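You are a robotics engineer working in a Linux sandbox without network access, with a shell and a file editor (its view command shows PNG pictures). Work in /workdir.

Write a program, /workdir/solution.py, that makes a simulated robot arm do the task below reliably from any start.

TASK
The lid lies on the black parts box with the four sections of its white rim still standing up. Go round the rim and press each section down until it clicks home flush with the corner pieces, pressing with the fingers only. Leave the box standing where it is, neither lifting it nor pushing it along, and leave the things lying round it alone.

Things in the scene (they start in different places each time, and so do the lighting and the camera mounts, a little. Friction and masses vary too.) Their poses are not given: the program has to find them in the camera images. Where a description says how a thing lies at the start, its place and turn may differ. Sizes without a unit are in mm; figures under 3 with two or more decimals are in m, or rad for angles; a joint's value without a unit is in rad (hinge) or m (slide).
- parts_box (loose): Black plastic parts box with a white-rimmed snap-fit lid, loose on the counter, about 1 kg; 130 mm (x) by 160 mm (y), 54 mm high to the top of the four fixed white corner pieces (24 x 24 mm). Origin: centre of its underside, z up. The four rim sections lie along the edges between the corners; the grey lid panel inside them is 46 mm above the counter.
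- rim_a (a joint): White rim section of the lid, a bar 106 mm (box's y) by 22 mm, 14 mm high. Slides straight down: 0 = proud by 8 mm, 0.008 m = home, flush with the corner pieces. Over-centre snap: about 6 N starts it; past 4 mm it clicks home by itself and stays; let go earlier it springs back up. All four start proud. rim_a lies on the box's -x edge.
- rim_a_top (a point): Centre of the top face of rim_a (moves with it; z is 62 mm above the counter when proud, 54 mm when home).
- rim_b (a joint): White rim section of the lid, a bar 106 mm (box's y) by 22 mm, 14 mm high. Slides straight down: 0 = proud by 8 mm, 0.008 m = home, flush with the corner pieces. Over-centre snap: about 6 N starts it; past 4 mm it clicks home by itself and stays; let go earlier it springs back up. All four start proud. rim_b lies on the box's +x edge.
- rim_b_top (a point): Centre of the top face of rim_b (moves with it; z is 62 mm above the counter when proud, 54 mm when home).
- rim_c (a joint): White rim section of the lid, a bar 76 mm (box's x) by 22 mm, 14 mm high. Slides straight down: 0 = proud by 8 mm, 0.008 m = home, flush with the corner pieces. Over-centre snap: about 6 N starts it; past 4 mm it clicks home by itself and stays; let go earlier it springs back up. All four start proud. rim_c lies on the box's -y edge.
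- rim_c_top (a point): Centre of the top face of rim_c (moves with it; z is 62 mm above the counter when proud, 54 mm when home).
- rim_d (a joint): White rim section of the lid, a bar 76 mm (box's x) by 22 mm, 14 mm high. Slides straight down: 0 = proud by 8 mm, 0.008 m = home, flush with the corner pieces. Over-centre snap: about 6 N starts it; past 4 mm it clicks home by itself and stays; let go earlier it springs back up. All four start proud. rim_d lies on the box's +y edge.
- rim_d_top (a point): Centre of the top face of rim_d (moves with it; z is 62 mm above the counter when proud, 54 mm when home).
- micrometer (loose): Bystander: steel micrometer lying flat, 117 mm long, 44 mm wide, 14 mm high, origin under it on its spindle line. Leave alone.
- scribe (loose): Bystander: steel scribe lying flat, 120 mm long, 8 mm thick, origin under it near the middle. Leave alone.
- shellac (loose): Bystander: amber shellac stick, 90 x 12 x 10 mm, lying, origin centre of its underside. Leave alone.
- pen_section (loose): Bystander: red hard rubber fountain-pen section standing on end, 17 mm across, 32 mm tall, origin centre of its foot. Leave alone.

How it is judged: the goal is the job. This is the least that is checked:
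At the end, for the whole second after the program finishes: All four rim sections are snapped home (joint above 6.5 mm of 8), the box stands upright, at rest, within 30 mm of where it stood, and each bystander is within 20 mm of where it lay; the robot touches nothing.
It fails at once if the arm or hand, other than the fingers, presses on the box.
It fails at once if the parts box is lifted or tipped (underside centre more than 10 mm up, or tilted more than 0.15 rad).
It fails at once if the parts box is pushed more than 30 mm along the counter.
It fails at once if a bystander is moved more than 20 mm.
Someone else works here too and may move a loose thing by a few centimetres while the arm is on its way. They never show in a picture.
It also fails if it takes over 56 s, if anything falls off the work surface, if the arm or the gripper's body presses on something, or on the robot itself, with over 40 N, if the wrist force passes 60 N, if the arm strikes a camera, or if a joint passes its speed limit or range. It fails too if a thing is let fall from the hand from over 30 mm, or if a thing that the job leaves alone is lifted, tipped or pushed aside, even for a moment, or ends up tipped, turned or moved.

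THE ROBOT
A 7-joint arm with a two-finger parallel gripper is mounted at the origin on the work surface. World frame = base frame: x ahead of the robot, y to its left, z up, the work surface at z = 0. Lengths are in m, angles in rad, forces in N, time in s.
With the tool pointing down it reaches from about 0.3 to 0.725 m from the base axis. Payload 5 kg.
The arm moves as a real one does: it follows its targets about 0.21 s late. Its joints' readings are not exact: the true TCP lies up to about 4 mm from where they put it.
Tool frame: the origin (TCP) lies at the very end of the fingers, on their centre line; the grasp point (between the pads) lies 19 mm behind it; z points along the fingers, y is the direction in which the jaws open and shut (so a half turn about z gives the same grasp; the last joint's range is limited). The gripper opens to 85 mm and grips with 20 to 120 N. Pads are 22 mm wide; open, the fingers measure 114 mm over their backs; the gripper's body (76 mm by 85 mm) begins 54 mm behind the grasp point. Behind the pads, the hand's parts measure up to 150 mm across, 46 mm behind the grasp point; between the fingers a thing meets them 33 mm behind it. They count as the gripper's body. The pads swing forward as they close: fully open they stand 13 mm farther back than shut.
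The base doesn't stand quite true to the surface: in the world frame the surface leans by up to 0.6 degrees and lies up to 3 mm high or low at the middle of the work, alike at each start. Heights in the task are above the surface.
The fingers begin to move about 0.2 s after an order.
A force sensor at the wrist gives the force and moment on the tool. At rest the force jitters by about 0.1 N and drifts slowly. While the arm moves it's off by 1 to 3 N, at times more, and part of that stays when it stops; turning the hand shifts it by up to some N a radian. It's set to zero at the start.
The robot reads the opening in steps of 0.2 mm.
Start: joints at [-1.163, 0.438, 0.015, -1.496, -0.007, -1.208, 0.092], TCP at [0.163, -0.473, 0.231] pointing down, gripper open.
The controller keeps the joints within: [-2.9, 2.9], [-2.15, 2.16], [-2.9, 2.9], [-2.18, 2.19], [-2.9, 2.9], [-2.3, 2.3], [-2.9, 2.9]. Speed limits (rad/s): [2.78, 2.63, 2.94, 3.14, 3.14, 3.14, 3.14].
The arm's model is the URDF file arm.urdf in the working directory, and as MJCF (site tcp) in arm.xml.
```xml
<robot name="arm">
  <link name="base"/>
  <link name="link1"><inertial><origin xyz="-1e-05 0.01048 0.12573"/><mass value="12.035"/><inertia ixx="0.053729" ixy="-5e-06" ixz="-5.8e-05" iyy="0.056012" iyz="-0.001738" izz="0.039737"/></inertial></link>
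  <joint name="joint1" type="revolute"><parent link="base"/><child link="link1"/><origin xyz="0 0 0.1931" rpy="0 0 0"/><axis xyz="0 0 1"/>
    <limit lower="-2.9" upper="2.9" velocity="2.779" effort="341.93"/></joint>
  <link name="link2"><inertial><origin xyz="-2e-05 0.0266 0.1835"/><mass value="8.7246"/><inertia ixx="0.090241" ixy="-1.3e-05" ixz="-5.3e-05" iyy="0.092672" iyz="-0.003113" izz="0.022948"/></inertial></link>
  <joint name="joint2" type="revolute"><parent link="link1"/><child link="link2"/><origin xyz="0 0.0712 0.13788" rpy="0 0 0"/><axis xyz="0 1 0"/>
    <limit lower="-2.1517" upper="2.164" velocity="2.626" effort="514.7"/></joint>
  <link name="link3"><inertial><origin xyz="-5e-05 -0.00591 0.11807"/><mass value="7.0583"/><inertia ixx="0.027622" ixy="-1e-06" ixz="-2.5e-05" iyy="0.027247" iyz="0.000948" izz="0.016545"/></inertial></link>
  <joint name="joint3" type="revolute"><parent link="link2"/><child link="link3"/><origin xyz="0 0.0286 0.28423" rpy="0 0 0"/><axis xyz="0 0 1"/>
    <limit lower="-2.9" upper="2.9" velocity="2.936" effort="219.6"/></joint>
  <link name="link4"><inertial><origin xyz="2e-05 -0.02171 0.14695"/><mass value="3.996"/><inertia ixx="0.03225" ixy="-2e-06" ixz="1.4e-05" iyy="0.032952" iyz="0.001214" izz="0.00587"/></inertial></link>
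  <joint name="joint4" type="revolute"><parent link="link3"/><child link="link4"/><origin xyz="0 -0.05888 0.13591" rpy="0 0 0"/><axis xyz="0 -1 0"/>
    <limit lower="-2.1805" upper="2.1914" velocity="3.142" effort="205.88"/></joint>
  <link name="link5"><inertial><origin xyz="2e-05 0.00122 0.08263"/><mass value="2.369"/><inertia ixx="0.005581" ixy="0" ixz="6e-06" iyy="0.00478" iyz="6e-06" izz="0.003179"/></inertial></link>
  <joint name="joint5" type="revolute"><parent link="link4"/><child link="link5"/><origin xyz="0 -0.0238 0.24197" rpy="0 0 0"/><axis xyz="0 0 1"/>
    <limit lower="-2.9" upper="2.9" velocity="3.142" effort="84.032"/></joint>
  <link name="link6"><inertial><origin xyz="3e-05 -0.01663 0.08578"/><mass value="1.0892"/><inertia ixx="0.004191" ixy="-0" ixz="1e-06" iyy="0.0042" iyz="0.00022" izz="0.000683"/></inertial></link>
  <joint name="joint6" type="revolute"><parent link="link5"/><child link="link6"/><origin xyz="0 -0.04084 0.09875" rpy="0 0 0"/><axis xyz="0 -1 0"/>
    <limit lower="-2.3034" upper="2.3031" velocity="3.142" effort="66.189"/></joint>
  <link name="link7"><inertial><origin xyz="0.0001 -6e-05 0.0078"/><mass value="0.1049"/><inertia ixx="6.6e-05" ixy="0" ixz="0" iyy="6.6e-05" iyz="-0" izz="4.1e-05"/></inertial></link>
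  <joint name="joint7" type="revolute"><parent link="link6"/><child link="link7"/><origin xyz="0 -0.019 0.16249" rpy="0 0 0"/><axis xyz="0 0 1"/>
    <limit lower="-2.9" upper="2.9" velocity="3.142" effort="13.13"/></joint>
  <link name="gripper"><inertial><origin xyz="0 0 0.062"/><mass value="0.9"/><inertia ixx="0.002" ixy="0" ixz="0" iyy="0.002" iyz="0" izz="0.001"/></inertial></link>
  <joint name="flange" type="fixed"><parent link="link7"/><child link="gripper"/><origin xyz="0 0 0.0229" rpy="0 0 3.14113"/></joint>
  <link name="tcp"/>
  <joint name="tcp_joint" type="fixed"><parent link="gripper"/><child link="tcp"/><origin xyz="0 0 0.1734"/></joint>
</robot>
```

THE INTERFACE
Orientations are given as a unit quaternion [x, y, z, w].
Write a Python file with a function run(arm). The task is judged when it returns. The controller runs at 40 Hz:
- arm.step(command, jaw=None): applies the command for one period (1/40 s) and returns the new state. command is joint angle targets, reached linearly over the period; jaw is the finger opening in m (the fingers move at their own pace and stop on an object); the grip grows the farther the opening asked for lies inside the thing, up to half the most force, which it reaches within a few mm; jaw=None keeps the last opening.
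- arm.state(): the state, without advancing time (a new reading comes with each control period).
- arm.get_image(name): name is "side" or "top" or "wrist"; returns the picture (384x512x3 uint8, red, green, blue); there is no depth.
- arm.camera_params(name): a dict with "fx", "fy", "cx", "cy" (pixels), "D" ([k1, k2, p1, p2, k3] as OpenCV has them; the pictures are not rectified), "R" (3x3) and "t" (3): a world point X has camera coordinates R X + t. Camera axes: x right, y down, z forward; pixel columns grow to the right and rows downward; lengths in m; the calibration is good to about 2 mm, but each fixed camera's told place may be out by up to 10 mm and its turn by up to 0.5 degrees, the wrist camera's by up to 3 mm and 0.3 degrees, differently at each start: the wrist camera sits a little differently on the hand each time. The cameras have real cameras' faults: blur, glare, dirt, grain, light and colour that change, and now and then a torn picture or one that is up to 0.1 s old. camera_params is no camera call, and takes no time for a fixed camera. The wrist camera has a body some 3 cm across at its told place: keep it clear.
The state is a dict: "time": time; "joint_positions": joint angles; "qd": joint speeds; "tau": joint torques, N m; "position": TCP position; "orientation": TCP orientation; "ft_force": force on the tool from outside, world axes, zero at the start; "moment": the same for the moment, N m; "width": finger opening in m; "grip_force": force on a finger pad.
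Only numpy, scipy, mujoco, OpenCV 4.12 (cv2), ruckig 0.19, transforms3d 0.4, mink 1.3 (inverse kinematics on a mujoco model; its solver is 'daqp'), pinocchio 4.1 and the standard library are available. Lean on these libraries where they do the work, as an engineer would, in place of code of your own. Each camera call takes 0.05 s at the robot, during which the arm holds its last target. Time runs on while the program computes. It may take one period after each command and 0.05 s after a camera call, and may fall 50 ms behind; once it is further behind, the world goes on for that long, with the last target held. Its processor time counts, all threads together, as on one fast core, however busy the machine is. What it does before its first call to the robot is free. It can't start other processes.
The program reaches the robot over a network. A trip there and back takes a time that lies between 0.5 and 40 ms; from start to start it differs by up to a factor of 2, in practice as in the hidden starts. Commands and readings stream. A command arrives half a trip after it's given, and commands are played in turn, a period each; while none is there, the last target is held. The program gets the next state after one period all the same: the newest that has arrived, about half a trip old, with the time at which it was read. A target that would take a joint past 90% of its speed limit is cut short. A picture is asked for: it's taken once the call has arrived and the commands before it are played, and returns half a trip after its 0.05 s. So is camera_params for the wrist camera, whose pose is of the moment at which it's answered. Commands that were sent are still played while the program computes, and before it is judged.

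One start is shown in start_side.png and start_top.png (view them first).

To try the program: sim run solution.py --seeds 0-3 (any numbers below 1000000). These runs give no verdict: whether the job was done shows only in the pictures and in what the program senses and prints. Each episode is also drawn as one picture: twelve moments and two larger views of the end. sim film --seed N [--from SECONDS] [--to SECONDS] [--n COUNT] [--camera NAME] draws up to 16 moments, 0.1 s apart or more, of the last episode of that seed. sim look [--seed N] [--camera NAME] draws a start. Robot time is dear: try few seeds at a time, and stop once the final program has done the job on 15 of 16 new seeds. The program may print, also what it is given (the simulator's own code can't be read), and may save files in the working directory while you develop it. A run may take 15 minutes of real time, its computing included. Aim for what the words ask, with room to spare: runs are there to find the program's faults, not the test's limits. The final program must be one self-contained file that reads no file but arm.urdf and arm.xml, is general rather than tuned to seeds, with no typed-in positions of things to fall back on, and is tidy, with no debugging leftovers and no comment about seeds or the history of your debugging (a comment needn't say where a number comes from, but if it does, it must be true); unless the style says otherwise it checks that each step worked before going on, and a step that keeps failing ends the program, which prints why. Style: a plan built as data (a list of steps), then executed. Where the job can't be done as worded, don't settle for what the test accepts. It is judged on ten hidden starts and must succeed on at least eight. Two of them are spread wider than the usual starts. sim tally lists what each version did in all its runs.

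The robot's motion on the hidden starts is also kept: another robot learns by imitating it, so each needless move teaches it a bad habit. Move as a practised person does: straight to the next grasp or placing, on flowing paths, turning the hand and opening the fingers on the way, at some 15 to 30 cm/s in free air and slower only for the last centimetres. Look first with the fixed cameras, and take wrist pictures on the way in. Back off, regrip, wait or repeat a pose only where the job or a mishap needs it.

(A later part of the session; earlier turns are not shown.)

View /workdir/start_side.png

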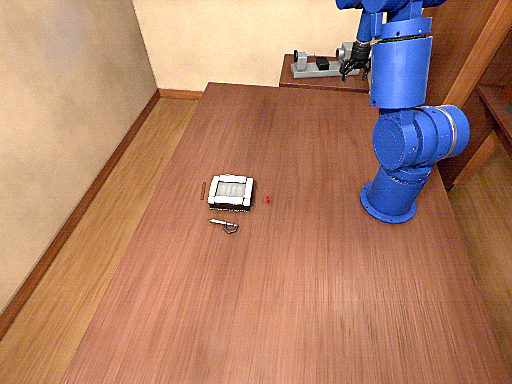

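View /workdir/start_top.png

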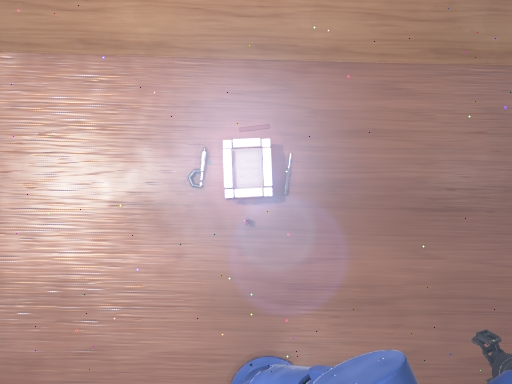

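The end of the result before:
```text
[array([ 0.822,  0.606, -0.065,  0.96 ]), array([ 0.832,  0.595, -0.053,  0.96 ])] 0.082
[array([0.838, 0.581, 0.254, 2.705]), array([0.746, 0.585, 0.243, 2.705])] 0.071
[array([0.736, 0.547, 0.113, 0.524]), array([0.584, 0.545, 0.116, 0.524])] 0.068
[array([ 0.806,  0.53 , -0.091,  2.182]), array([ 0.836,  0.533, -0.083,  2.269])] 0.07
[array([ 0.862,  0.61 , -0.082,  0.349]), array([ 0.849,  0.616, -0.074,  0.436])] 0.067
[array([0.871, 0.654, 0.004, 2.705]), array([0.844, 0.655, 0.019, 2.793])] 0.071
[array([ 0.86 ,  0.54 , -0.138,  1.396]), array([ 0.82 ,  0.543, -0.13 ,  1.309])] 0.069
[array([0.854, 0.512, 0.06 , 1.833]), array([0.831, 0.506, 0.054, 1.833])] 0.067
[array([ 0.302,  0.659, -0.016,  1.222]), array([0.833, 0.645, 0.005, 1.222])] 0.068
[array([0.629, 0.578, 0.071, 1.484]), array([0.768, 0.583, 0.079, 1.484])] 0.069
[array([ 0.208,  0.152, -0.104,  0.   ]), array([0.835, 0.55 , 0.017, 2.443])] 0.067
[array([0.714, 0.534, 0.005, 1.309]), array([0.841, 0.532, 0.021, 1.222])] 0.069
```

```bash
cd /workdir; sed '/^if __name__/,$d' vis.py > explore.py; cat >> explore.py <<'E'
import mujoco, mink, pickle, time
from scipy.spatial.transform import Rotation as Rot
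model=mujoco.MjModel.from_xml_path('arm.xml')
def run(arm):
    s=arm.state(); log=[]; pics=[]
    conf=mink.Configuration(model); conf.update(np.array(s['joint_positions']))
    ft=mink.FrameTask('tcp','site',1,.5,lm_damping=1e-3); po=mink.PostureTask(model,[0,0,.02,0,0,0,0]); po.set_target(np.zeros(7))
    R0=Rot.from_quat(s['orientation']).as_matrix()
    cur=np.r_[s['position'],np.arctan2(R0[1,0],R0[0,0])]
    wp=arm.camera_params('wrist'); c=-wp['R'].T@wp['t']; print('cam in tool',R0.T@(c-s['position']),cur)
    r=[search(arm.get_image(n),arm.camera_params(n),np.array([.52,0]),.4,np.radians(np.arange(0,180,5)),.004) for n in('top','side')]
    b=(r[0]+r[1])/2 if min(r[0][0],r[1][0])>.5 and abs(r[0][3]-r[1][3])<.3 else max(r,key=lambda a:a[0]); print(r)
    def go(p):
        nonlocal s,cur
        cur=p
        R=Rot.from_euler('z',p[3]).as_matrix()@np.diag([1,-1,-1.])
        ft.set_target(mink.SE3.from_rotation_and_translation(mink.SO3.from_matrix(R),p[:3]))
        for _ in range(3): conf.integrate_inplace(mink.solve_ik(conf,[ft,po],1,'daqp',1e-6),1)
        s=arm.step(conf.q.copy(),0.); log.append((p.copy(),s))
    def pic():
        t0=s['time'];im=arm.get_image('wrist');s1=arm.state();p=arm.camera_params('wrist');s2=arm.state()
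        pics.append((im,p,s1,len(log)));print('pic',t0,s1['time'],s2['time'])
    def move(p,T,at=()):
        a=cur.copy();n=int(T*40)
        for i in range(1,n+1):
            u=i/n;go(a+(p-a)*(10*u**3-15*u**4+6*u**5))
            if i in [int(f*n) for f in at]: pic()
    rims=[b[1:3]+rot2(b[3])@v for v in ([.054,0],[0,.069],[-.054,0],[0,-.069])]
    k=int(np.argmin([np.linalg.norm(v) for v in rims])); rims=rims[k:]+rims[:k]
    d=b[1:3]-rims[0]; yaw=np.arctan2(d[1],d[0])
    if (R0.T@(c-s['position']))[0]<0: yaw+=np.pi
    yaw=cur[3]+(yaw-cur[3]+np.pi)%(2*np.pi)-np.pi
    move(np.r_[rims[0],.13,yaw],3,(.6,.75,.9))
    for i,(xy,v) in enumerate(zip(rims,(.01,.02,.02,.03))):
        move(np.r_[xy,.078,yaw],1)
        for _ in range(12): go(cur)
        pic(); f0=s['ft_force'][2]
        while cur[2]>.046 and s['ft_force'][2]-f0<11: go(cur-[0,0,v/40,0])
        for _ in range(2): go(np.r_[xy,s['position'][2],yaw])
        for _ in range(10): go(cur)
        pic()
        move(np.r_[xy,.078,yaw],.5)
    move(cur+[0,0,.08,0],1,(1,))
    pickle.dump((log,pics,b),open(f'data/e{int(time.time()*1000)%1000000}.pkl','wb'))
E
sim run explore.py --seeds 0; ls data pics
```

```text
seed 0: ran (22.02 s)
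  peaks (forces smoothed over 0.04 s; joint_speed as a share of its limit): {'wrist_N': 55.48, 'joint_speed': 0.3}
  printed:
    cam in tool [ 0.06530728  0.00467361 -0.14127171] [ 0.16326017 -0.47219459  0.23077595 -1.23789669]
    [array([ 0.7698499 ,  0.60617412, -0.06522286,  0.95993109]), array([ 0.83133125,  0.59536199, -0.05276903,  0.95993109])]
    pic 1.9333 2.0 2.0167
    pic 2.4667 2.525 2.5417
    pic 2.9917 3.0583 3.075
    pic 4.675 4.7417 4.7583
    pic 8.0333 8.1 8.1083
    pic 9.9083 9.975 9.9917
    pic 11.8667 11.9333 11.9417
    pic 13.7417 13.8083 13.825
    pic 15.725 15.7917 15.8
    pic 17.6 17.6667 17.6833
    pic 19.0583 19.1167 19.1333
    pic 20.6333 20.7 20.7167
seed 0 drawn, picture: /workdir/pics/film_13_0.png
1 run
data:
e517869.pkl
p0_72796.pkl
p10_94856.pkl
p11_94949.pkl
p1_73088.pkl
p2_86691.pkl
p3_86717.pkl
p4_86721.pkl
p5_86841.pkl
p6_91139.pkl
p7_91168.pkl
p8_91278.pkl
p9_91429.pkl

pics:
film_13_0.png
look_1.png
```

```bash
cd /workdir; cat > pl.py <<'E'
import pickle,glob,cv2,numpy as np
log,pics,b=pickle.load(open(glob.glob('data/e*')[0],'rb'))
ims=[p[0] for p in pics]
cv2.imwrite('w.png',np.vstack([np.hstack(ims[i:i+4]) for i in range(0,12,4)])[...,::-1])
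np.set_printoptions(precision=2,suppress=True)
for p,s in log:
    if s['position'][2]<.068 and (s['time']>9 or int(s['time']*40)%2): print('%.3f cmd %.1f z %.2f'%(s['time'],p[2]*1e3,s['position'][2]*1e3),s['ft_force'],(s['position'][:2]-p[:2])*1e3,round(s['width']*1e3,1))
E
python3 pl.py; python3 -c "import matplotlib"
```

View /workdir/w.png

View /workdir/pics/film_13_0.png

```text
5.983 cmd 65.7 z 67.79 [-4.8  -0.53  0.18] [0.02 0.68] 0.0
6.033 cmd 65.2 z 67.29 [-4.8 -0.5 -0. ] [0.02 0.68] 0.0
6.083 cmd 64.7 z 66.79 [-4.87 -0.2  -0.23] [0.01 0.68] 0.0
6.133 cmd 64.2 z 66.29 [-5.14 -0.51 -0.14] [0.01 0.68] 0.0
6.183 cmd 63.7 z 65.79 [-5.   -0.49  0.16] [0.02 0.68] 0.0
6.233 cmd 63.2 z 65.28 [-5.1 -0.7  0. ] [0.01 0.68] 0.0
6.283 cmd 62.7 z 64.78 [-5.31 -0.54 -0.19] [0.01 0.68] 0.0
6.333 cmd 62.2 z 64.28 [-5.04 -0.63  0.08] [0.01 0.68] 0.0
6.383 cmd 61.7 z 63.79 [-4.84 -0.52 -0.1 ] [0.02 0.68] 0.0
6.433 cmd 61.2 z 63.28 [-5.08 -0.55 -0.09] [0.01 0.68] 0.0
6.483 cmd 60.7 z 62.78 [-5.14 -0.55  0.  ] [0.01 0.68] 0.0
6.533 cmd 60.2 z 62.28 [-5.18 -0.79  0.15] [0.01 0.68] 0.0
6.583 cmd 59.7 z 61.79 [-5.07 -0.63  0.02] [0.02 0.67] 0.0
6.633 cmd 59.2 z 61.29 [-5.06 -0.41  0.05] [0.02 0.68] 0.0
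6.683 cmd 58.7 z 60.79 [-4.49 -0.51  0.16] [0.02 0.68] 0.0
6.733 cmd 58.2 z 60.28 [-4.91 -0.53  0.13] [0.01 0.68] 0.0
6.783 cmd 57.7 z 59.78 [-5.18 -0.44 -0.08] [0.01 0.68] 0.0
6.833 cmd 57.2 z 59.28 [-5.08 -0.45  0.12] [0.01 0.68] 0.0
6.883 cmd 56.7 z 58.78 [-4.95 -0.31  0.24] [0.01 0.68] 0.0
6.933 cmd 56.2 z 58.34 [-5.52 -0.06  5.47] [0.01 0.68] 0.0
6.983 cmd 55.7 z 57.93 [-6.23 -0.16  4.81] [0.02 0.68] 0.0
7.033 cmd 55.2 z 57.47 [-6.14 -0.71  4.03] [0.03 0.67] 0.0
7.083 cmd 54.7 z 56.95 [-5.96 -0.43  3.28] [0.02 0.67] 0.0
7.133 cmd 54.2 z 56.39 [-6.07 -0.43  2.73] [0.01 0.67] 0.0
7.183 cmd 53.7 z 55.82 [-5.74 -0.42  1.87] [0.01 0.68] 0.0
7.233 cmd 53.2 z 55.25 [-5.17 -0.27  0.63] [0.   0.67] 0.0
7.283 cmd 52.7 z 54.69 [-4.76 -0.33 -0.1 ] [0.   0.68] 0.0
7.333 cmd 52.2 z 54.16 [-4.85 -0.57 -0.19] [-0.01  0.68] 0.0
7.383 cmd 51.7 z 53.65 [-4.88 -0.59  0.05] [-0.03  0.68] 0.0
7.433 cmd 51.2 z 53.17 [-4.94 -0.4  -0.03] [-0.02  0.68] 0.0
7.483 cmd 50.7 z 52.73 [-4.74 -0.4  -0.17] [0.02 0.53] 0.0
7.533 cmd 50.2 z 52.29 [-4.7  -0.39 -0.11] [0.07 0.36] 0.0
7.583 cmd 49.7 z 51.82 [-4.47 -0.44 -0.15] [0.08 0.36] 0.0
7.633 cmd 49.2 z 51.33 [-4.81 -0.46 -0.1 ] [0.08 0.37] 0.0
7.683 cmd 48.7 z 50.84 [-5.07 -0.44  0.01] [0.08 0.36] 0.0
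7.733 cmd 48.2 z 50.41 [-6.46  0.79 12.51] [0.1  0.34] 0.0
7.783 cmd 50.3 z 50.23 [-8.01  1.92 27.93] [0.12 0.33] 0.0
7.833 cmd 50.3 z 50.20 [-9.03  2.06 31.08] [0.12 0.34] 0.0
7.883 cmd 50.3 z 50.20 [-8.94  1.85 31.13] [0.13 0.33] 0.0
7.933 cmd 50.3 z 50.20 [-8.79  2.12 31.01] [0.13 0.34] 0.0
7.983 cmd 50.3 z 50.20 [-8.82  2.06 30.95] [0.13 0.33] 0.0
8.033 cmd 50.3 z 50.20 [-9.01  1.97 31.04] [0.13 0.33] 0.0
8.133 cmd 50.3 z 50.20 [-8.79  2.04 30.87] [0.13 0.34] 0.0
8.183 cmd 51.0 z 50.20 [-8.86  2.   31.09] [0.13 0.34] 0.0
8.233 cmd 53.2 z 50.20 [-8.79  2.11 31.15] [0.13 0.33] 0.0
8.283 cmd 56.8 z 50.20 [-8.95  2.07 31.01] [0.12 0.34] 0.0
8.333 cmd 61.6 z 50.20 [-8.82  1.89 30.98] [0.13 0.33] 0.0
8.383 cmd 66.7 z 50.20 [-8.96  2.22 31.07] [0.13 0.33] 0.0
8.433 cmd 71.5 z 50.36 [-3.34  0.4  17.67] [0.03 0.34] 0.0
8.483 cmd 75.1 z 51.25 [-4.2  -0.68  0.18] [-1.39  0.3 ] 0.0
8.533 cmd 77.3 z 53.28 [-4.91 -0.   -1.04] [-3.77  0.19] 0.0
8.583 cmd 78.0 z 56.87 [-5.48 -0.47 -1.37] [-5.19  0.13] 0.0
8.633 cmd 78.0 z 61.87 [-5.08 -1.97 -1.27] [-4.52  0.16] 0.0
8.683 cmd 78.0 z 67.23 [-4.87 -1.19 -0.49] [-2.63  0.55] 0.0
10.767 cmd 62.5 z 67.43 [-5.49 -0.74  0.38] [ 0.42 -0.7 ] 0.0
10.792 cmd 62.0 z 66.82 [-5.77 -1.11  0.21] [ 0.26 -0.68] 0.0
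10.817 cmd 61.5 z 66.25 [-5.24 -1.02  0.07] [ 0.16 -0.67] 0.0
10.842 cmd 61.0 z 65.70 [-5.08 -0.79 -0.2 ] [ 0.1  -0.67] 0.0
10.867 cmd 60.5 z 65.16 [-5.34 -0.76  0.07] [ 0.08 -0.66] 0.0
10.892 cmd 60.0 z 64.64 [-4.78 -0.74  0.26] [ 0.07 -0.66] 0.0
10.917 cmd 59.5 z 64.12 [-4.58 -0.69 -0.02] [ 0.07 -0.66] 0.0
10.942 cmd 59.0 z 63.61 [-4.78 -0.75 -0.16] [ 0.07 -0.66] 0.0
10.967 cmd 58.5 z 63.10 [-4.81 -0.32 -0.13] [ 0.07 -0.66] 0.0
10.992 cmd 58.0 z 62.58 [-5.   -0.48 -0.24] [ 0.05 -0.66] 0.0
11.017 cmd 57.5 z 62.07 [-4.7  -0.71 -0.  ] [ 0.04 -0.66] 0.0
11.042 cmd 57.0 z 61.55 [-4.75 -0.72  0.02] [ 0.01 -0.65] 0.0
11.067 cmd 56.5 z 61.03 [-4.67 -0.49 -0.32] [-0.01 -0.66] 0.0
11.092 cmd 56.0 z 60.51 [-4.89 -0.93 -0.17] [-0.03 -0.65] 0.0
11.117 cmd 55.5 z 60.00 [-5.38 -0.99 -0.25] [-0.05 -0.65] 0.0
11.142 cmd 55.0 z 59.49 [-5.58 -0.7   0.06] [-0.07 -0.65] 0.0
11.167 cmd 54.5 z 58.99 [-6.29 -0.48  4.92] [-0.08 -0.66] 0.0
11.192 cmd 54.0 z 58.53 [-5.89 -0.24  4.69] [-0.09 -0.66] 0.0
11.217 cmd 53.5 z 58.07 [-6.43 -0.14  3.45] [-0.07 -0.67] 0.0
11.242 cmd 53.0 z 57.61 [-6.09 -0.41  3.38] [-0.07 -0.66] 0.0
11.267 cmd 52.5 z 57.13 [-6.29 -0.67  3.04] [-0.06 -0.67] 0.0
11.292 cmd 52.0 z 56.62 [-6.31 -0.98  2.02] [-0.07 -0.66] 0.0
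11.317 cmd 51.5 z 56.10 [-6.1  -1.18  1.3 ] [-0.07 -0.67] 0.0
11.342 cmd 51.0 z 55.55 [-5.57 -0.77  0.18] [-0.07 -0.65] 0.0
11.367 cmd 50.5 z 55.01 [-5.35 -0.72 -0.15] [-0.08 -0.65] 0.0
11.392 cmd 50.0 z 54.46 [-5.16 -0.68 -0.06] [-0.09 -0.65] 0.0
11.417 cmd 49.5 z 53.91 [-5.14 -1.14 -0.63] [-0.13 -0.64] 0.0
11.442 cmd 49.0 z 53.36 [-5.04 -0.94 -0.73] [-0.16 -0.64] 0.0
11.467 cmd 48.5 z 52.83 [-5.12 -0.71 -0.68] [-0.19 -0.64] 0.0
11.492 cmd 48.0 z 52.31 [-5.16 -0.36 -0.78] [-0.2  -0.63] 0.0
11.517 cmd 47.5 z 51.80 [-5.1  -0.64 -0.43] [-0.2  -0.63] 0.0
11.542 cmd 47.0 z 51.30 [-4.95 -0.81 -0.48] [-0.19 -0.64] 0.0
11.567 cmd 46.5 z 50.86 [-7.02  0.59 14.66] [-0.18 -0.67] 0.0
11.592 cmd 50.9 z 50.64 [-9.04  2.77 35.87] [-0.18 -0.68] 0.0
11.617 cmd 50.6 z 50.50 [-10.46   4.07  49.29] [-0.18 -0.7 ] 0.0
11.642 cmd 50.6 z 50.44 [-11.88   4.55  55.65] [-0.16 -0.7 ] 0.0
11.667 cmd 50.6 z 50.44 [-12.03   4.68  54.57] [-0.16 -0.71] 0.0
11.692 cmd 50.6 z 50.44 [-12.01   4.78  54.96] [-0.16 -0.7 ] 0.0
11.717 cmd 50.6 z 50.44 [-11.95   4.77  54.84] [-0.16 -0.7 ] 0.0
11.742 cmd 50.6 z 50.44 [-11.87   4.81  54.72] [-0.16 -0.7 ] 0.0
11.767 cmd 50.6 z 50.44 [-11.85   4.71  54.78] [-0.16 -0.7 ] 0.0
11.792 cmd 50.6 z 50.44 [-11.7    4.81  54.54] [-0.16 -0.7 ] 0.0
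11.817 cmd 50.6 z 50.44 [-11.76   4.71  54.65] [-0.16 -0.7 ] 0.0
11.842 cmd 50.6 z 50.44 [-11.93   4.7   54.79] [-0.17 -0.7 ] 0.0
11.867 cmd 50.6 z 50.44 [-11.98   4.68  54.92] [-0.16 -0.7 ] 0.0
11.967 cmd 50.7 z 50.44 [-11.91   4.91  54.79] [-0.17 -0.7 ] 0.0
11.992 cmd 50.9 z 50.45 [-11.78   4.88  54.89] [-0.16 -0.7 ] 0.0
12.017 cmd 51.4 z 50.44 [-11.77   4.84  54.72] [-0.17 -0.7 ] 0.0
12.042 cmd 52.2 z 50.44 [-11.86   4.79  54.88] [-0.16 -0.7 ] 0.0
12.067 cmd 53.5 z 50.44 [-11.69   4.62  54.83] [-0.17 -0.71] 0.0
12.092 cmd 55.1 z 50.45 [-11.69   4.85  54.91] [-0.16 -0.7 ] 0.0
12.117 cmd 57.1 z 50.44 [-11.73   4.84  54.73] [-0.16 -0.7 ] 0.0
12.142 cmd 59.3 z 50.44 [-11.86   4.82  54.73] [-0.16 -0.7 ] 0.0
12.167 cmd 61.8 z 50.45 [-11.88   4.79  54.79] [-0.16 -0.7 ] 0.0
12.192 cmd 64.3 z 50.44 [-11.83   4.82  54.76] [-0.16 -0.7 ] 0.0
12.217 cmd 66.9 z 50.45 [-11.94   4.88  54.68] [-0.16 -0.7 ] 0.0
12.242 cmd 69.3 z 50.52 [-11.41   4.37  47.7 ] [-0.15 -0.69] 0.0
12.267 cmd 71.6 z 50.75 [-3.58  0.88 26.21] [-0.25 -0.67] 0.0
12.292 cmd 73.5 z 51.06 [-2.21 -0.3   1.26] [-0.47 -0.6 ] -0.0
12.317 cmd 75.2 z 51.62 [-4.   -0.16 -0.69] [-1.27 -0.51] 0.0
12.342 cmd 76.4 z 52.41 [-4.83 -0.01 -0.14] [-2.44 -0.4 ] 0.0
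12.367 cmd 77.3 z 53.41 [-5.02 -0.04 -0.92] [-3.54 -0.27] 0.0
12.392 cmd 77.8 z 54.71 [-5.97 -0.04 -1.27] [-4.46 -0.18] 0.0
12.417 cmd 78.0 z 56.44 [-6.34  0.47 -0.84] [-5.06 -0.12] 0.0
12.442 cmd 78.0 z 58.54 [-6.3   0.05 -0.22] [-5.21 -0.1 ] 0.0
12.467 cmd 78.0 z 60.95 [-5.96  0.66 -0.05] [-4.88 -0.14] 0.0
12.492 cmd 78.0 z 63.52 [-5.63  0.73 -0.2 ] [-4.24 -0.22] 0.0
12.517 cmd 78.0 z 66.10 [-5.15  0.62 -0.1 ] [-3.53 -0.34] 0.0
14.600 cmd 62.5 z 67.50 [-5.07 -0.36 -0.05] [ 0.24 -0.67] 0.0
14.625 cmd 62.0 z 66.89 [-5.09 -0.92 -0.26] [ 0.13 -0.66] 0.0
14.650 cmd 61.5 z 66.31 [-5.14 -0.83 -0.06] [ 0.06 -0.66] 0.0
14.675 cmd 61.0 z 65.76 [-4.91 -0.51 -0.27] [ 0.03 -0.65] 0.0
14.700 cmd 60.5 z 65.21 [-4.85 -0.53 -0.3 ] [ 0.02 -0.65] 0.0
14.725 cmd 60.0 z 64.69 [-5.06 -0.86 -0.03] [ 0.02 -0.65] 0.0
14.750 cmd 59.5 z 64.18 [-5.07 -0.72 -0.02] [ 0.03 -0.65] 0.0
14.775 cmd 59.0 z 63.66 [-4.76 -0.64  0.36] [ 0.03 -0.66] 0.0
14.800 cmd 58.5 z 63.13 [-4.98 -0.6   0.13] [ 0.03 -0.65] 0.0
14.825 cmd 58.0 z 62.62 [-5.27 -0.39  0.09] [ 0.02 -0.65] 0.0
14.850 cmd 57.5 z 62.10 [-5.16 -0.63 -0.21] [ 0.01 -0.65] 0.0
14.875 cmd 57.0 z 61.57 [-4.93 -1.14 -0.26] [ 0.   -0.59] 0.0
14.900 cmd 56.5 z 61.02 [-5.25 -0.89 -0.23] [ 0.03 -0.4 ] 0.0
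14.925 cmd 56.0 z 60.46 [-4.81 -1.05 -0.33] [ 0.06 -0.2 ] 0.0
14.950 cmd 55.5 z 59.90 [-5.12 -0.7  -0.17] [0.09 0.02] 0.0
14.975 cmd 55.0 z 59.35 [-5.14 -0.24 -0.05] [0.12 0.19] 0.0
15.000 cmd 54.5 z 58.81 [-5.2  -0.68 -0.16] [0.14 0.32] 0.0
15.025 cmd 54.0 z 58.37 [-6.18 -1.6   5.19] [0.16 0.33] 0.0
15.050 cmd 53.5 z 57.88 [-5.83 -1.97  4.67] [0.15 0.34] 0.0
15.075 cmd 53.0 z 57.46 [-6.64 -1.46  4.35] [0.17 0.34] 0.0
15.100 cmd 52.5 z 56.99 [-6.23 -1.33  3.66] [0.16 0.34] 0.0
15.125 cmd 52.0 z 56.50 [-6.63 -1.64  2.8 ] [0.17 0.34] 0.0
15.150 cmd 51.5 z 55.98 [-6.53 -1.49  1.77] [0.17 0.34] 0.0
15.175 cmd 51.0 z 55.43 [-5.63 -1.05  1.17] [0.18 0.36] 0.0
15.200 cmd 50.5 z 54.87 [-5.05 -0.83  0.14] [0.2  0.38] 0.0
15.225 cmd 50.0 z 54.30 [-4.95 -0.39  0.25] [0.19 0.38] 0.0
15.250 cmd 49.5 z 53.73 [-4.88 -0.38  0.11] [0.15 0.38] 0.0
15.275 cmd 49.0 z 53.17 [-4.89 -0.63 -0.08] [0.1  0.39] 0.0
15.300 cmd 48.5 z 52.62 [-5.12 -0.72 -0.12] [0.06 0.39] 0.0
15.325 cmd 48.0 z 52.09 [-5.3  -0.55 -0.28] [0.04 0.39] 0.0
15.350 cmd 47.5 z 51.57 [-4.83 -0.94 -0.23] [0.04 0.39] 0.0
15.375 cmd 47.0 z 51.06 [-4.74 -0.92  0.08] [0.04 0.39] 0.0
15.400 cmd 46.5 z 50.58 [-5.75 -0.26  7.66] [0.05 0.38] 0.0
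15.425 cmd 46.0 z 50.37 [-8.53  2.05 25.52] [0.09 0.35] 0.0
15.450 cmd 50.4 z 50.23 [-9.25  3.25 37.2 ] [0.1  0.35] 0.0
15.475 cmd 50.2 z 50.17 [-11.56   3.66  41.19] [0.13 0.34] 0.0
15.500 cmd 50.2 z 50.17 [-12.73   3.87  41.62] [0.15 0.34] 0.0
15.525 cmd 50.2 z 50.17 [-12.95   3.93  41.83] [0.16 0.34] 0.0
15.550 cmd 50.2 z 50.17 [-12.88   3.84  41.65] [0.15 0.34] 0.0
15.575 cmd 50.2 z 50.17 [-12.9    3.9   42.02] [0.15 0.34] 0.0
15.600 cmd 50.2 z 50.17 [-12.92   3.74  41.93] [0.15 0.34] 0.0
15.625 cmd 50.2 z 50.18 [-12.76   4.1   41.73] [0.15 0.34] 0.0
15.650 cmd 50.2 z 50.17 [-12.77   3.84  41.78] [0.15 0.34] 0.0
15.675 cmd 50.2 z 50.17 [-12.73   3.9   41.91] [0.15 0.34] 0.0
15.700 cmd 50.2 z 50.17 [-12.95   3.95  41.85] [0.16 0.34] 0.0
15.725 cmd 50.2 z 50.17 [-12.91   3.89  41.81] [0.15 0.34] 0.0
15.825 cmd 50.3 z 50.17 [-12.88   3.96  41.69] [0.15 0.34] 0.0
15.850 cmd 50.5 z 50.17 [-12.87   4.06  41.9 ] [0.16 0.34] 0.0
15.875 cmd 51.0 z 50.17 [-12.86   3.91  41.96] [0.15 0.34] 0.0
15.900 cmd 51.8 z 50.17 [-12.78   3.92  41.76] [0.15 0.34] 0.0
15.925 cmd 53.1 z 50.17 [-12.86   3.98  41.68] [0.15 0.34] 0.0
15.950 cmd 54.8 z 50.17 [-12.8    4.06  41.85] [0.15 0.34] 0.0
15.975 cmd 56.8 z 50.17 [-12.97   4.11  41.83] [0.15 0.34] 0.0
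16.000 cmd 59.0 z 50.17 [-12.73   3.96  41.83] [0.15 0.34] 0.0
16.025 cmd 61.5 z 50.17 [-12.75   3.84  41.85] [0.15 0.34] 0.0
16.050 cmd 64.1 z 50.17 [-12.97   3.97  41.74] [0.15 0.34] 0.0
16.075 cmd 66.7 z 50.17 [-12.93   3.97  41.9 ] [0.16 0.34] 0.0
16.100 cmd 69.2 z 50.17 [-12.63   4.01  41.94] [0.15 0.34] 0.0
16.125 cmd 71.5 z 50.23 [-7.01  2.61 36.61] [0.05 0.35] 0.0
16.150 cmd 73.5 z 50.44 [ 0.55 -0.05 19.64] [-0.07  0.37] 0.0
16.175 cmd 75.1 z 50.75 [-3.04 -1.31  0.95] [-0.42  0.42] 0.0
16.200 cmd 76.4 z 51.29 [-4.72 -0.97 -1.06] [-1.56  0.54] 0.0
16.225 cmd 77.3 z 52.06 [-5.02 -0.77 -0.76] [-2.89  0.65] 0.0
16.250 cmd 77.8 z 53.16 [-5.08 -1.12 -0.73] [-3.86  0.72] 0.0
16.275 cmd 78.0 z 54.72 [-5.16 -0.99 -0.91] [-4.41  0.78] 0.0
16.300 cmd 78.0 z 56.71 [-5.27 -1.23 -0.95] [-4.55  0.78] 0.0
16.325 cmd 78.0 z 59.08 [-4.83 -0.64 -0.33] [-4.25  0.74] 0.0
16.350 cmd 78.0 z 61.67 [-5.12 -1.25 -0.18] [-3.59  0.6 ] 0.0
16.375 cmd 78.0 z 64.32 [-5.63 -1.51 -0.15] [-2.68  0.32] 0.0
16.400 cmd 78.0 z 66.89 [-5.97 -1.32  0.59] [-1.67 -0.17] 0.0
18.333 cmd 58.5 z 66.96 [-4.65 -0.9   0.54] [0.93 0.86] 0.0
18.358 cmd 57.7 z 65.68 [-4.9  -0.77  0.74] [0.68 0.85] 0.0
18.383 cmd 57.0 z 64.45 [-4.34 -0.42  0.69] [0.45 0.84] 0.0
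18.408 cmd 56.2 z 63.30 [-5.19 -0.65  0.41] [0.27 0.83] 0.0
18.433 cmd 55.5 z 62.25 [-5.47 -0.52  0.28] [0.14 0.82] 0.0
18.458 cmd 54.7 z 61.28 [-5.15 -0.74  0.05] [0.05 0.81] 0.0
18.483 cmd 54.0 z 60.37 [-4.94 -0.95 -0.38] [-0.01  0.82] 0.0
18.508 cmd 53.2 z 59.55 [-5.1  -0.42  0.01] [-0.02  0.82] 0.0
18.533 cmd 52.5 z 58.78 [-5.14 -0.61  0.59] [-0.02  0.82] 0.0
18.558 cmd 51.7 z 58.06 [-6.43 -0.    5.99] [0.01 0.81] 0.0
18.583 cmd 51.0 z 57.40 [-5.99  0.04  5.05] [0.   0.82] 0.0
18.608 cmd 50.2 z 56.74 [-6.68  0.18  3.61] [0.02 0.81] 0.0
18.633 cmd 49.5 z 56.08 [-6.66 -0.09  2.41] [0.02 0.82] 0.0
18.658 cmd 48.7 z 55.38 [-6.24 -0.42  1.35] [0.03 0.81] -0.0
18.683 cmd 48.0 z 54.65 [-5.76 -0.38  0.51] [0.08 0.81] -0.0
18.708 cmd 47.2 z 53.89 [-4.82 -0.24  0.22] [0.18 0.83] -0.0
18.733 cmd 46.5 z 53.11 [-4.99 -0.4   0.28] [0.24 0.83] 0.0
18.758 cmd 45.7 z 52.32 [-5.05 -0.54  0.38] [0.23 0.83] 0.0
18.783 cmd 52.3 z 51.53 [-5.   -0.3   0.42] [0.18 0.83] 0.0
18.808 cmd 51.5 z 50.72 [-4.64  0.33  0.28] [0.14 0.82] 0.0
18.833 cmd 51.5 z 49.99 [-6.26  1.63 18.42] [0.11 0.81] 0.0
18.858 cmd 51.5 z 49.76 [-8.94  3.7  40.29] [0.12 0.79] 0.0
18.883 cmd 51.5 z 49.69 [-8.62  4.08 46.97] [0.1  0.79] 0.0
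18.908 cmd 51.5 z 49.69 [-8.59  3.59 46.53] [0.11 0.79] 0.0
18.933 cmd 51.5 z 49.71 [-8.9   3.85 45.53] [0.11 0.78] 0.0
18.958 cmd 51.5 z 49.70 [-8.79  3.64 46.44] [0.11 0.79] 0.0
18.983 cmd 51.5 z 49.70 [-8.74  3.71 46.06] [0.11 0.79] 0.0
19.008 cmd 51.5 z 49.70 [-8.88  3.72 45.9 ] [0.11 0.78] 0.0
19.033 cmd 51.5 z 49.70 [-8.83  3.68 46.07] [0.11 0.79] 0.0
19.058 cmd 51.5 z 49.70 [-8.94  3.69 46.28] [0.11 0.79] 0.0
19.158 cmd 51.6 z 49.70 [-8.84  3.74 46.16] [0.11 0.79] 0.0
19.183 cmd 51.8 z 49.70 [-8.87  3.6  46.27] [0.11 0.79] 0.0
19.208 cmd 52.2 z 49.70 [-8.82  3.68 46.01] [0.11 0.78] 0.0
19.233 cmd 53.1 z 49.70 [-8.8   3.9  46.31] [0.11 0.79] 0.0
19.258 cmd 54.3 z 49.70 [-8.86  3.79 46.1 ] [0.11 0.79] 0.0
19.283 cmd 55.8 z 49.70 [-8.94  3.73 46.19] [0.11 0.79] 0.0
19.308 cmd 57.8 z 49.70 [-8.76  3.72 46.13] [0.11 0.79] 0.0
19.333 cmd 59.9 z 49.70 [-8.93  3.77 45.93] [0.11 0.79] 0.0
19.358 cmd 62.3 z 49.70 [-8.98  3.73 45.91] [0.11 0.79] 0.0
19.383 cmd 64.8 z 49.70 [-8.87  3.89 46.26] [0.11 0.79] 0.0
19.408 cmd 67.2 z 49.70 [-8.79  3.69 45.79] [0.11 0.79] 0.0
19.433 cmd 69.6 z 49.80 [-7.42  2.99 37.58] [0.1  0.79] 0.0
19.458 cmd 71.8 z 50.04 [ 1.39  0.48 16.78] [-0.02  0.79] 0.0
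19.483 cmd 73.7 z 50.29 [-4.11 -0.46 -0.37] [-0.54  0.81] 0.0
19.508 cmd 75.3 z 50.86 [-4.38 -1.02  0.1 ] [-1.63  0.74] 0.0
19.533 cmd 76.5 z 51.56 [-5.41 -0.69 -0.5 ] [-2.86  0.7 ] 0.0
19.558 cmd 77.3 z 52.54 [-4.84 -0.84 -0.85] [-3.89  0.65] 0.0
19.583 cmd 77.8 z 53.96 [-4.77 -0.36 -1.08] [-4.61  0.62] 0.0
19.608 cmd 78.0 z 55.85 [-5.07  0.23 -1.53] [-4.91  0.61] 0.0
19.633 cmd 78.0 z 58.15 [-5.81  0.24 -0.47] [-4.73  0.6 ] 0.0
19.658 cmd 78.0 z 60.73 [-5.68  0.27 -0.28] [-4.16  0.64] 0.0
19.683 cmd 78.1 z 63.43 [-5.51  0.1  -0.94] [-3.3   0.67] 0.0
19.708 cmd 78.3 z 66.11 [-5.2  -0.92  0.19] [-2.35  0.71] 0.0
Traceback (most recent call last):
  File "<string>", line 1, in <module>
    import matplotlib
ModuleNotFoundError: No module named 'matplotlib'
```

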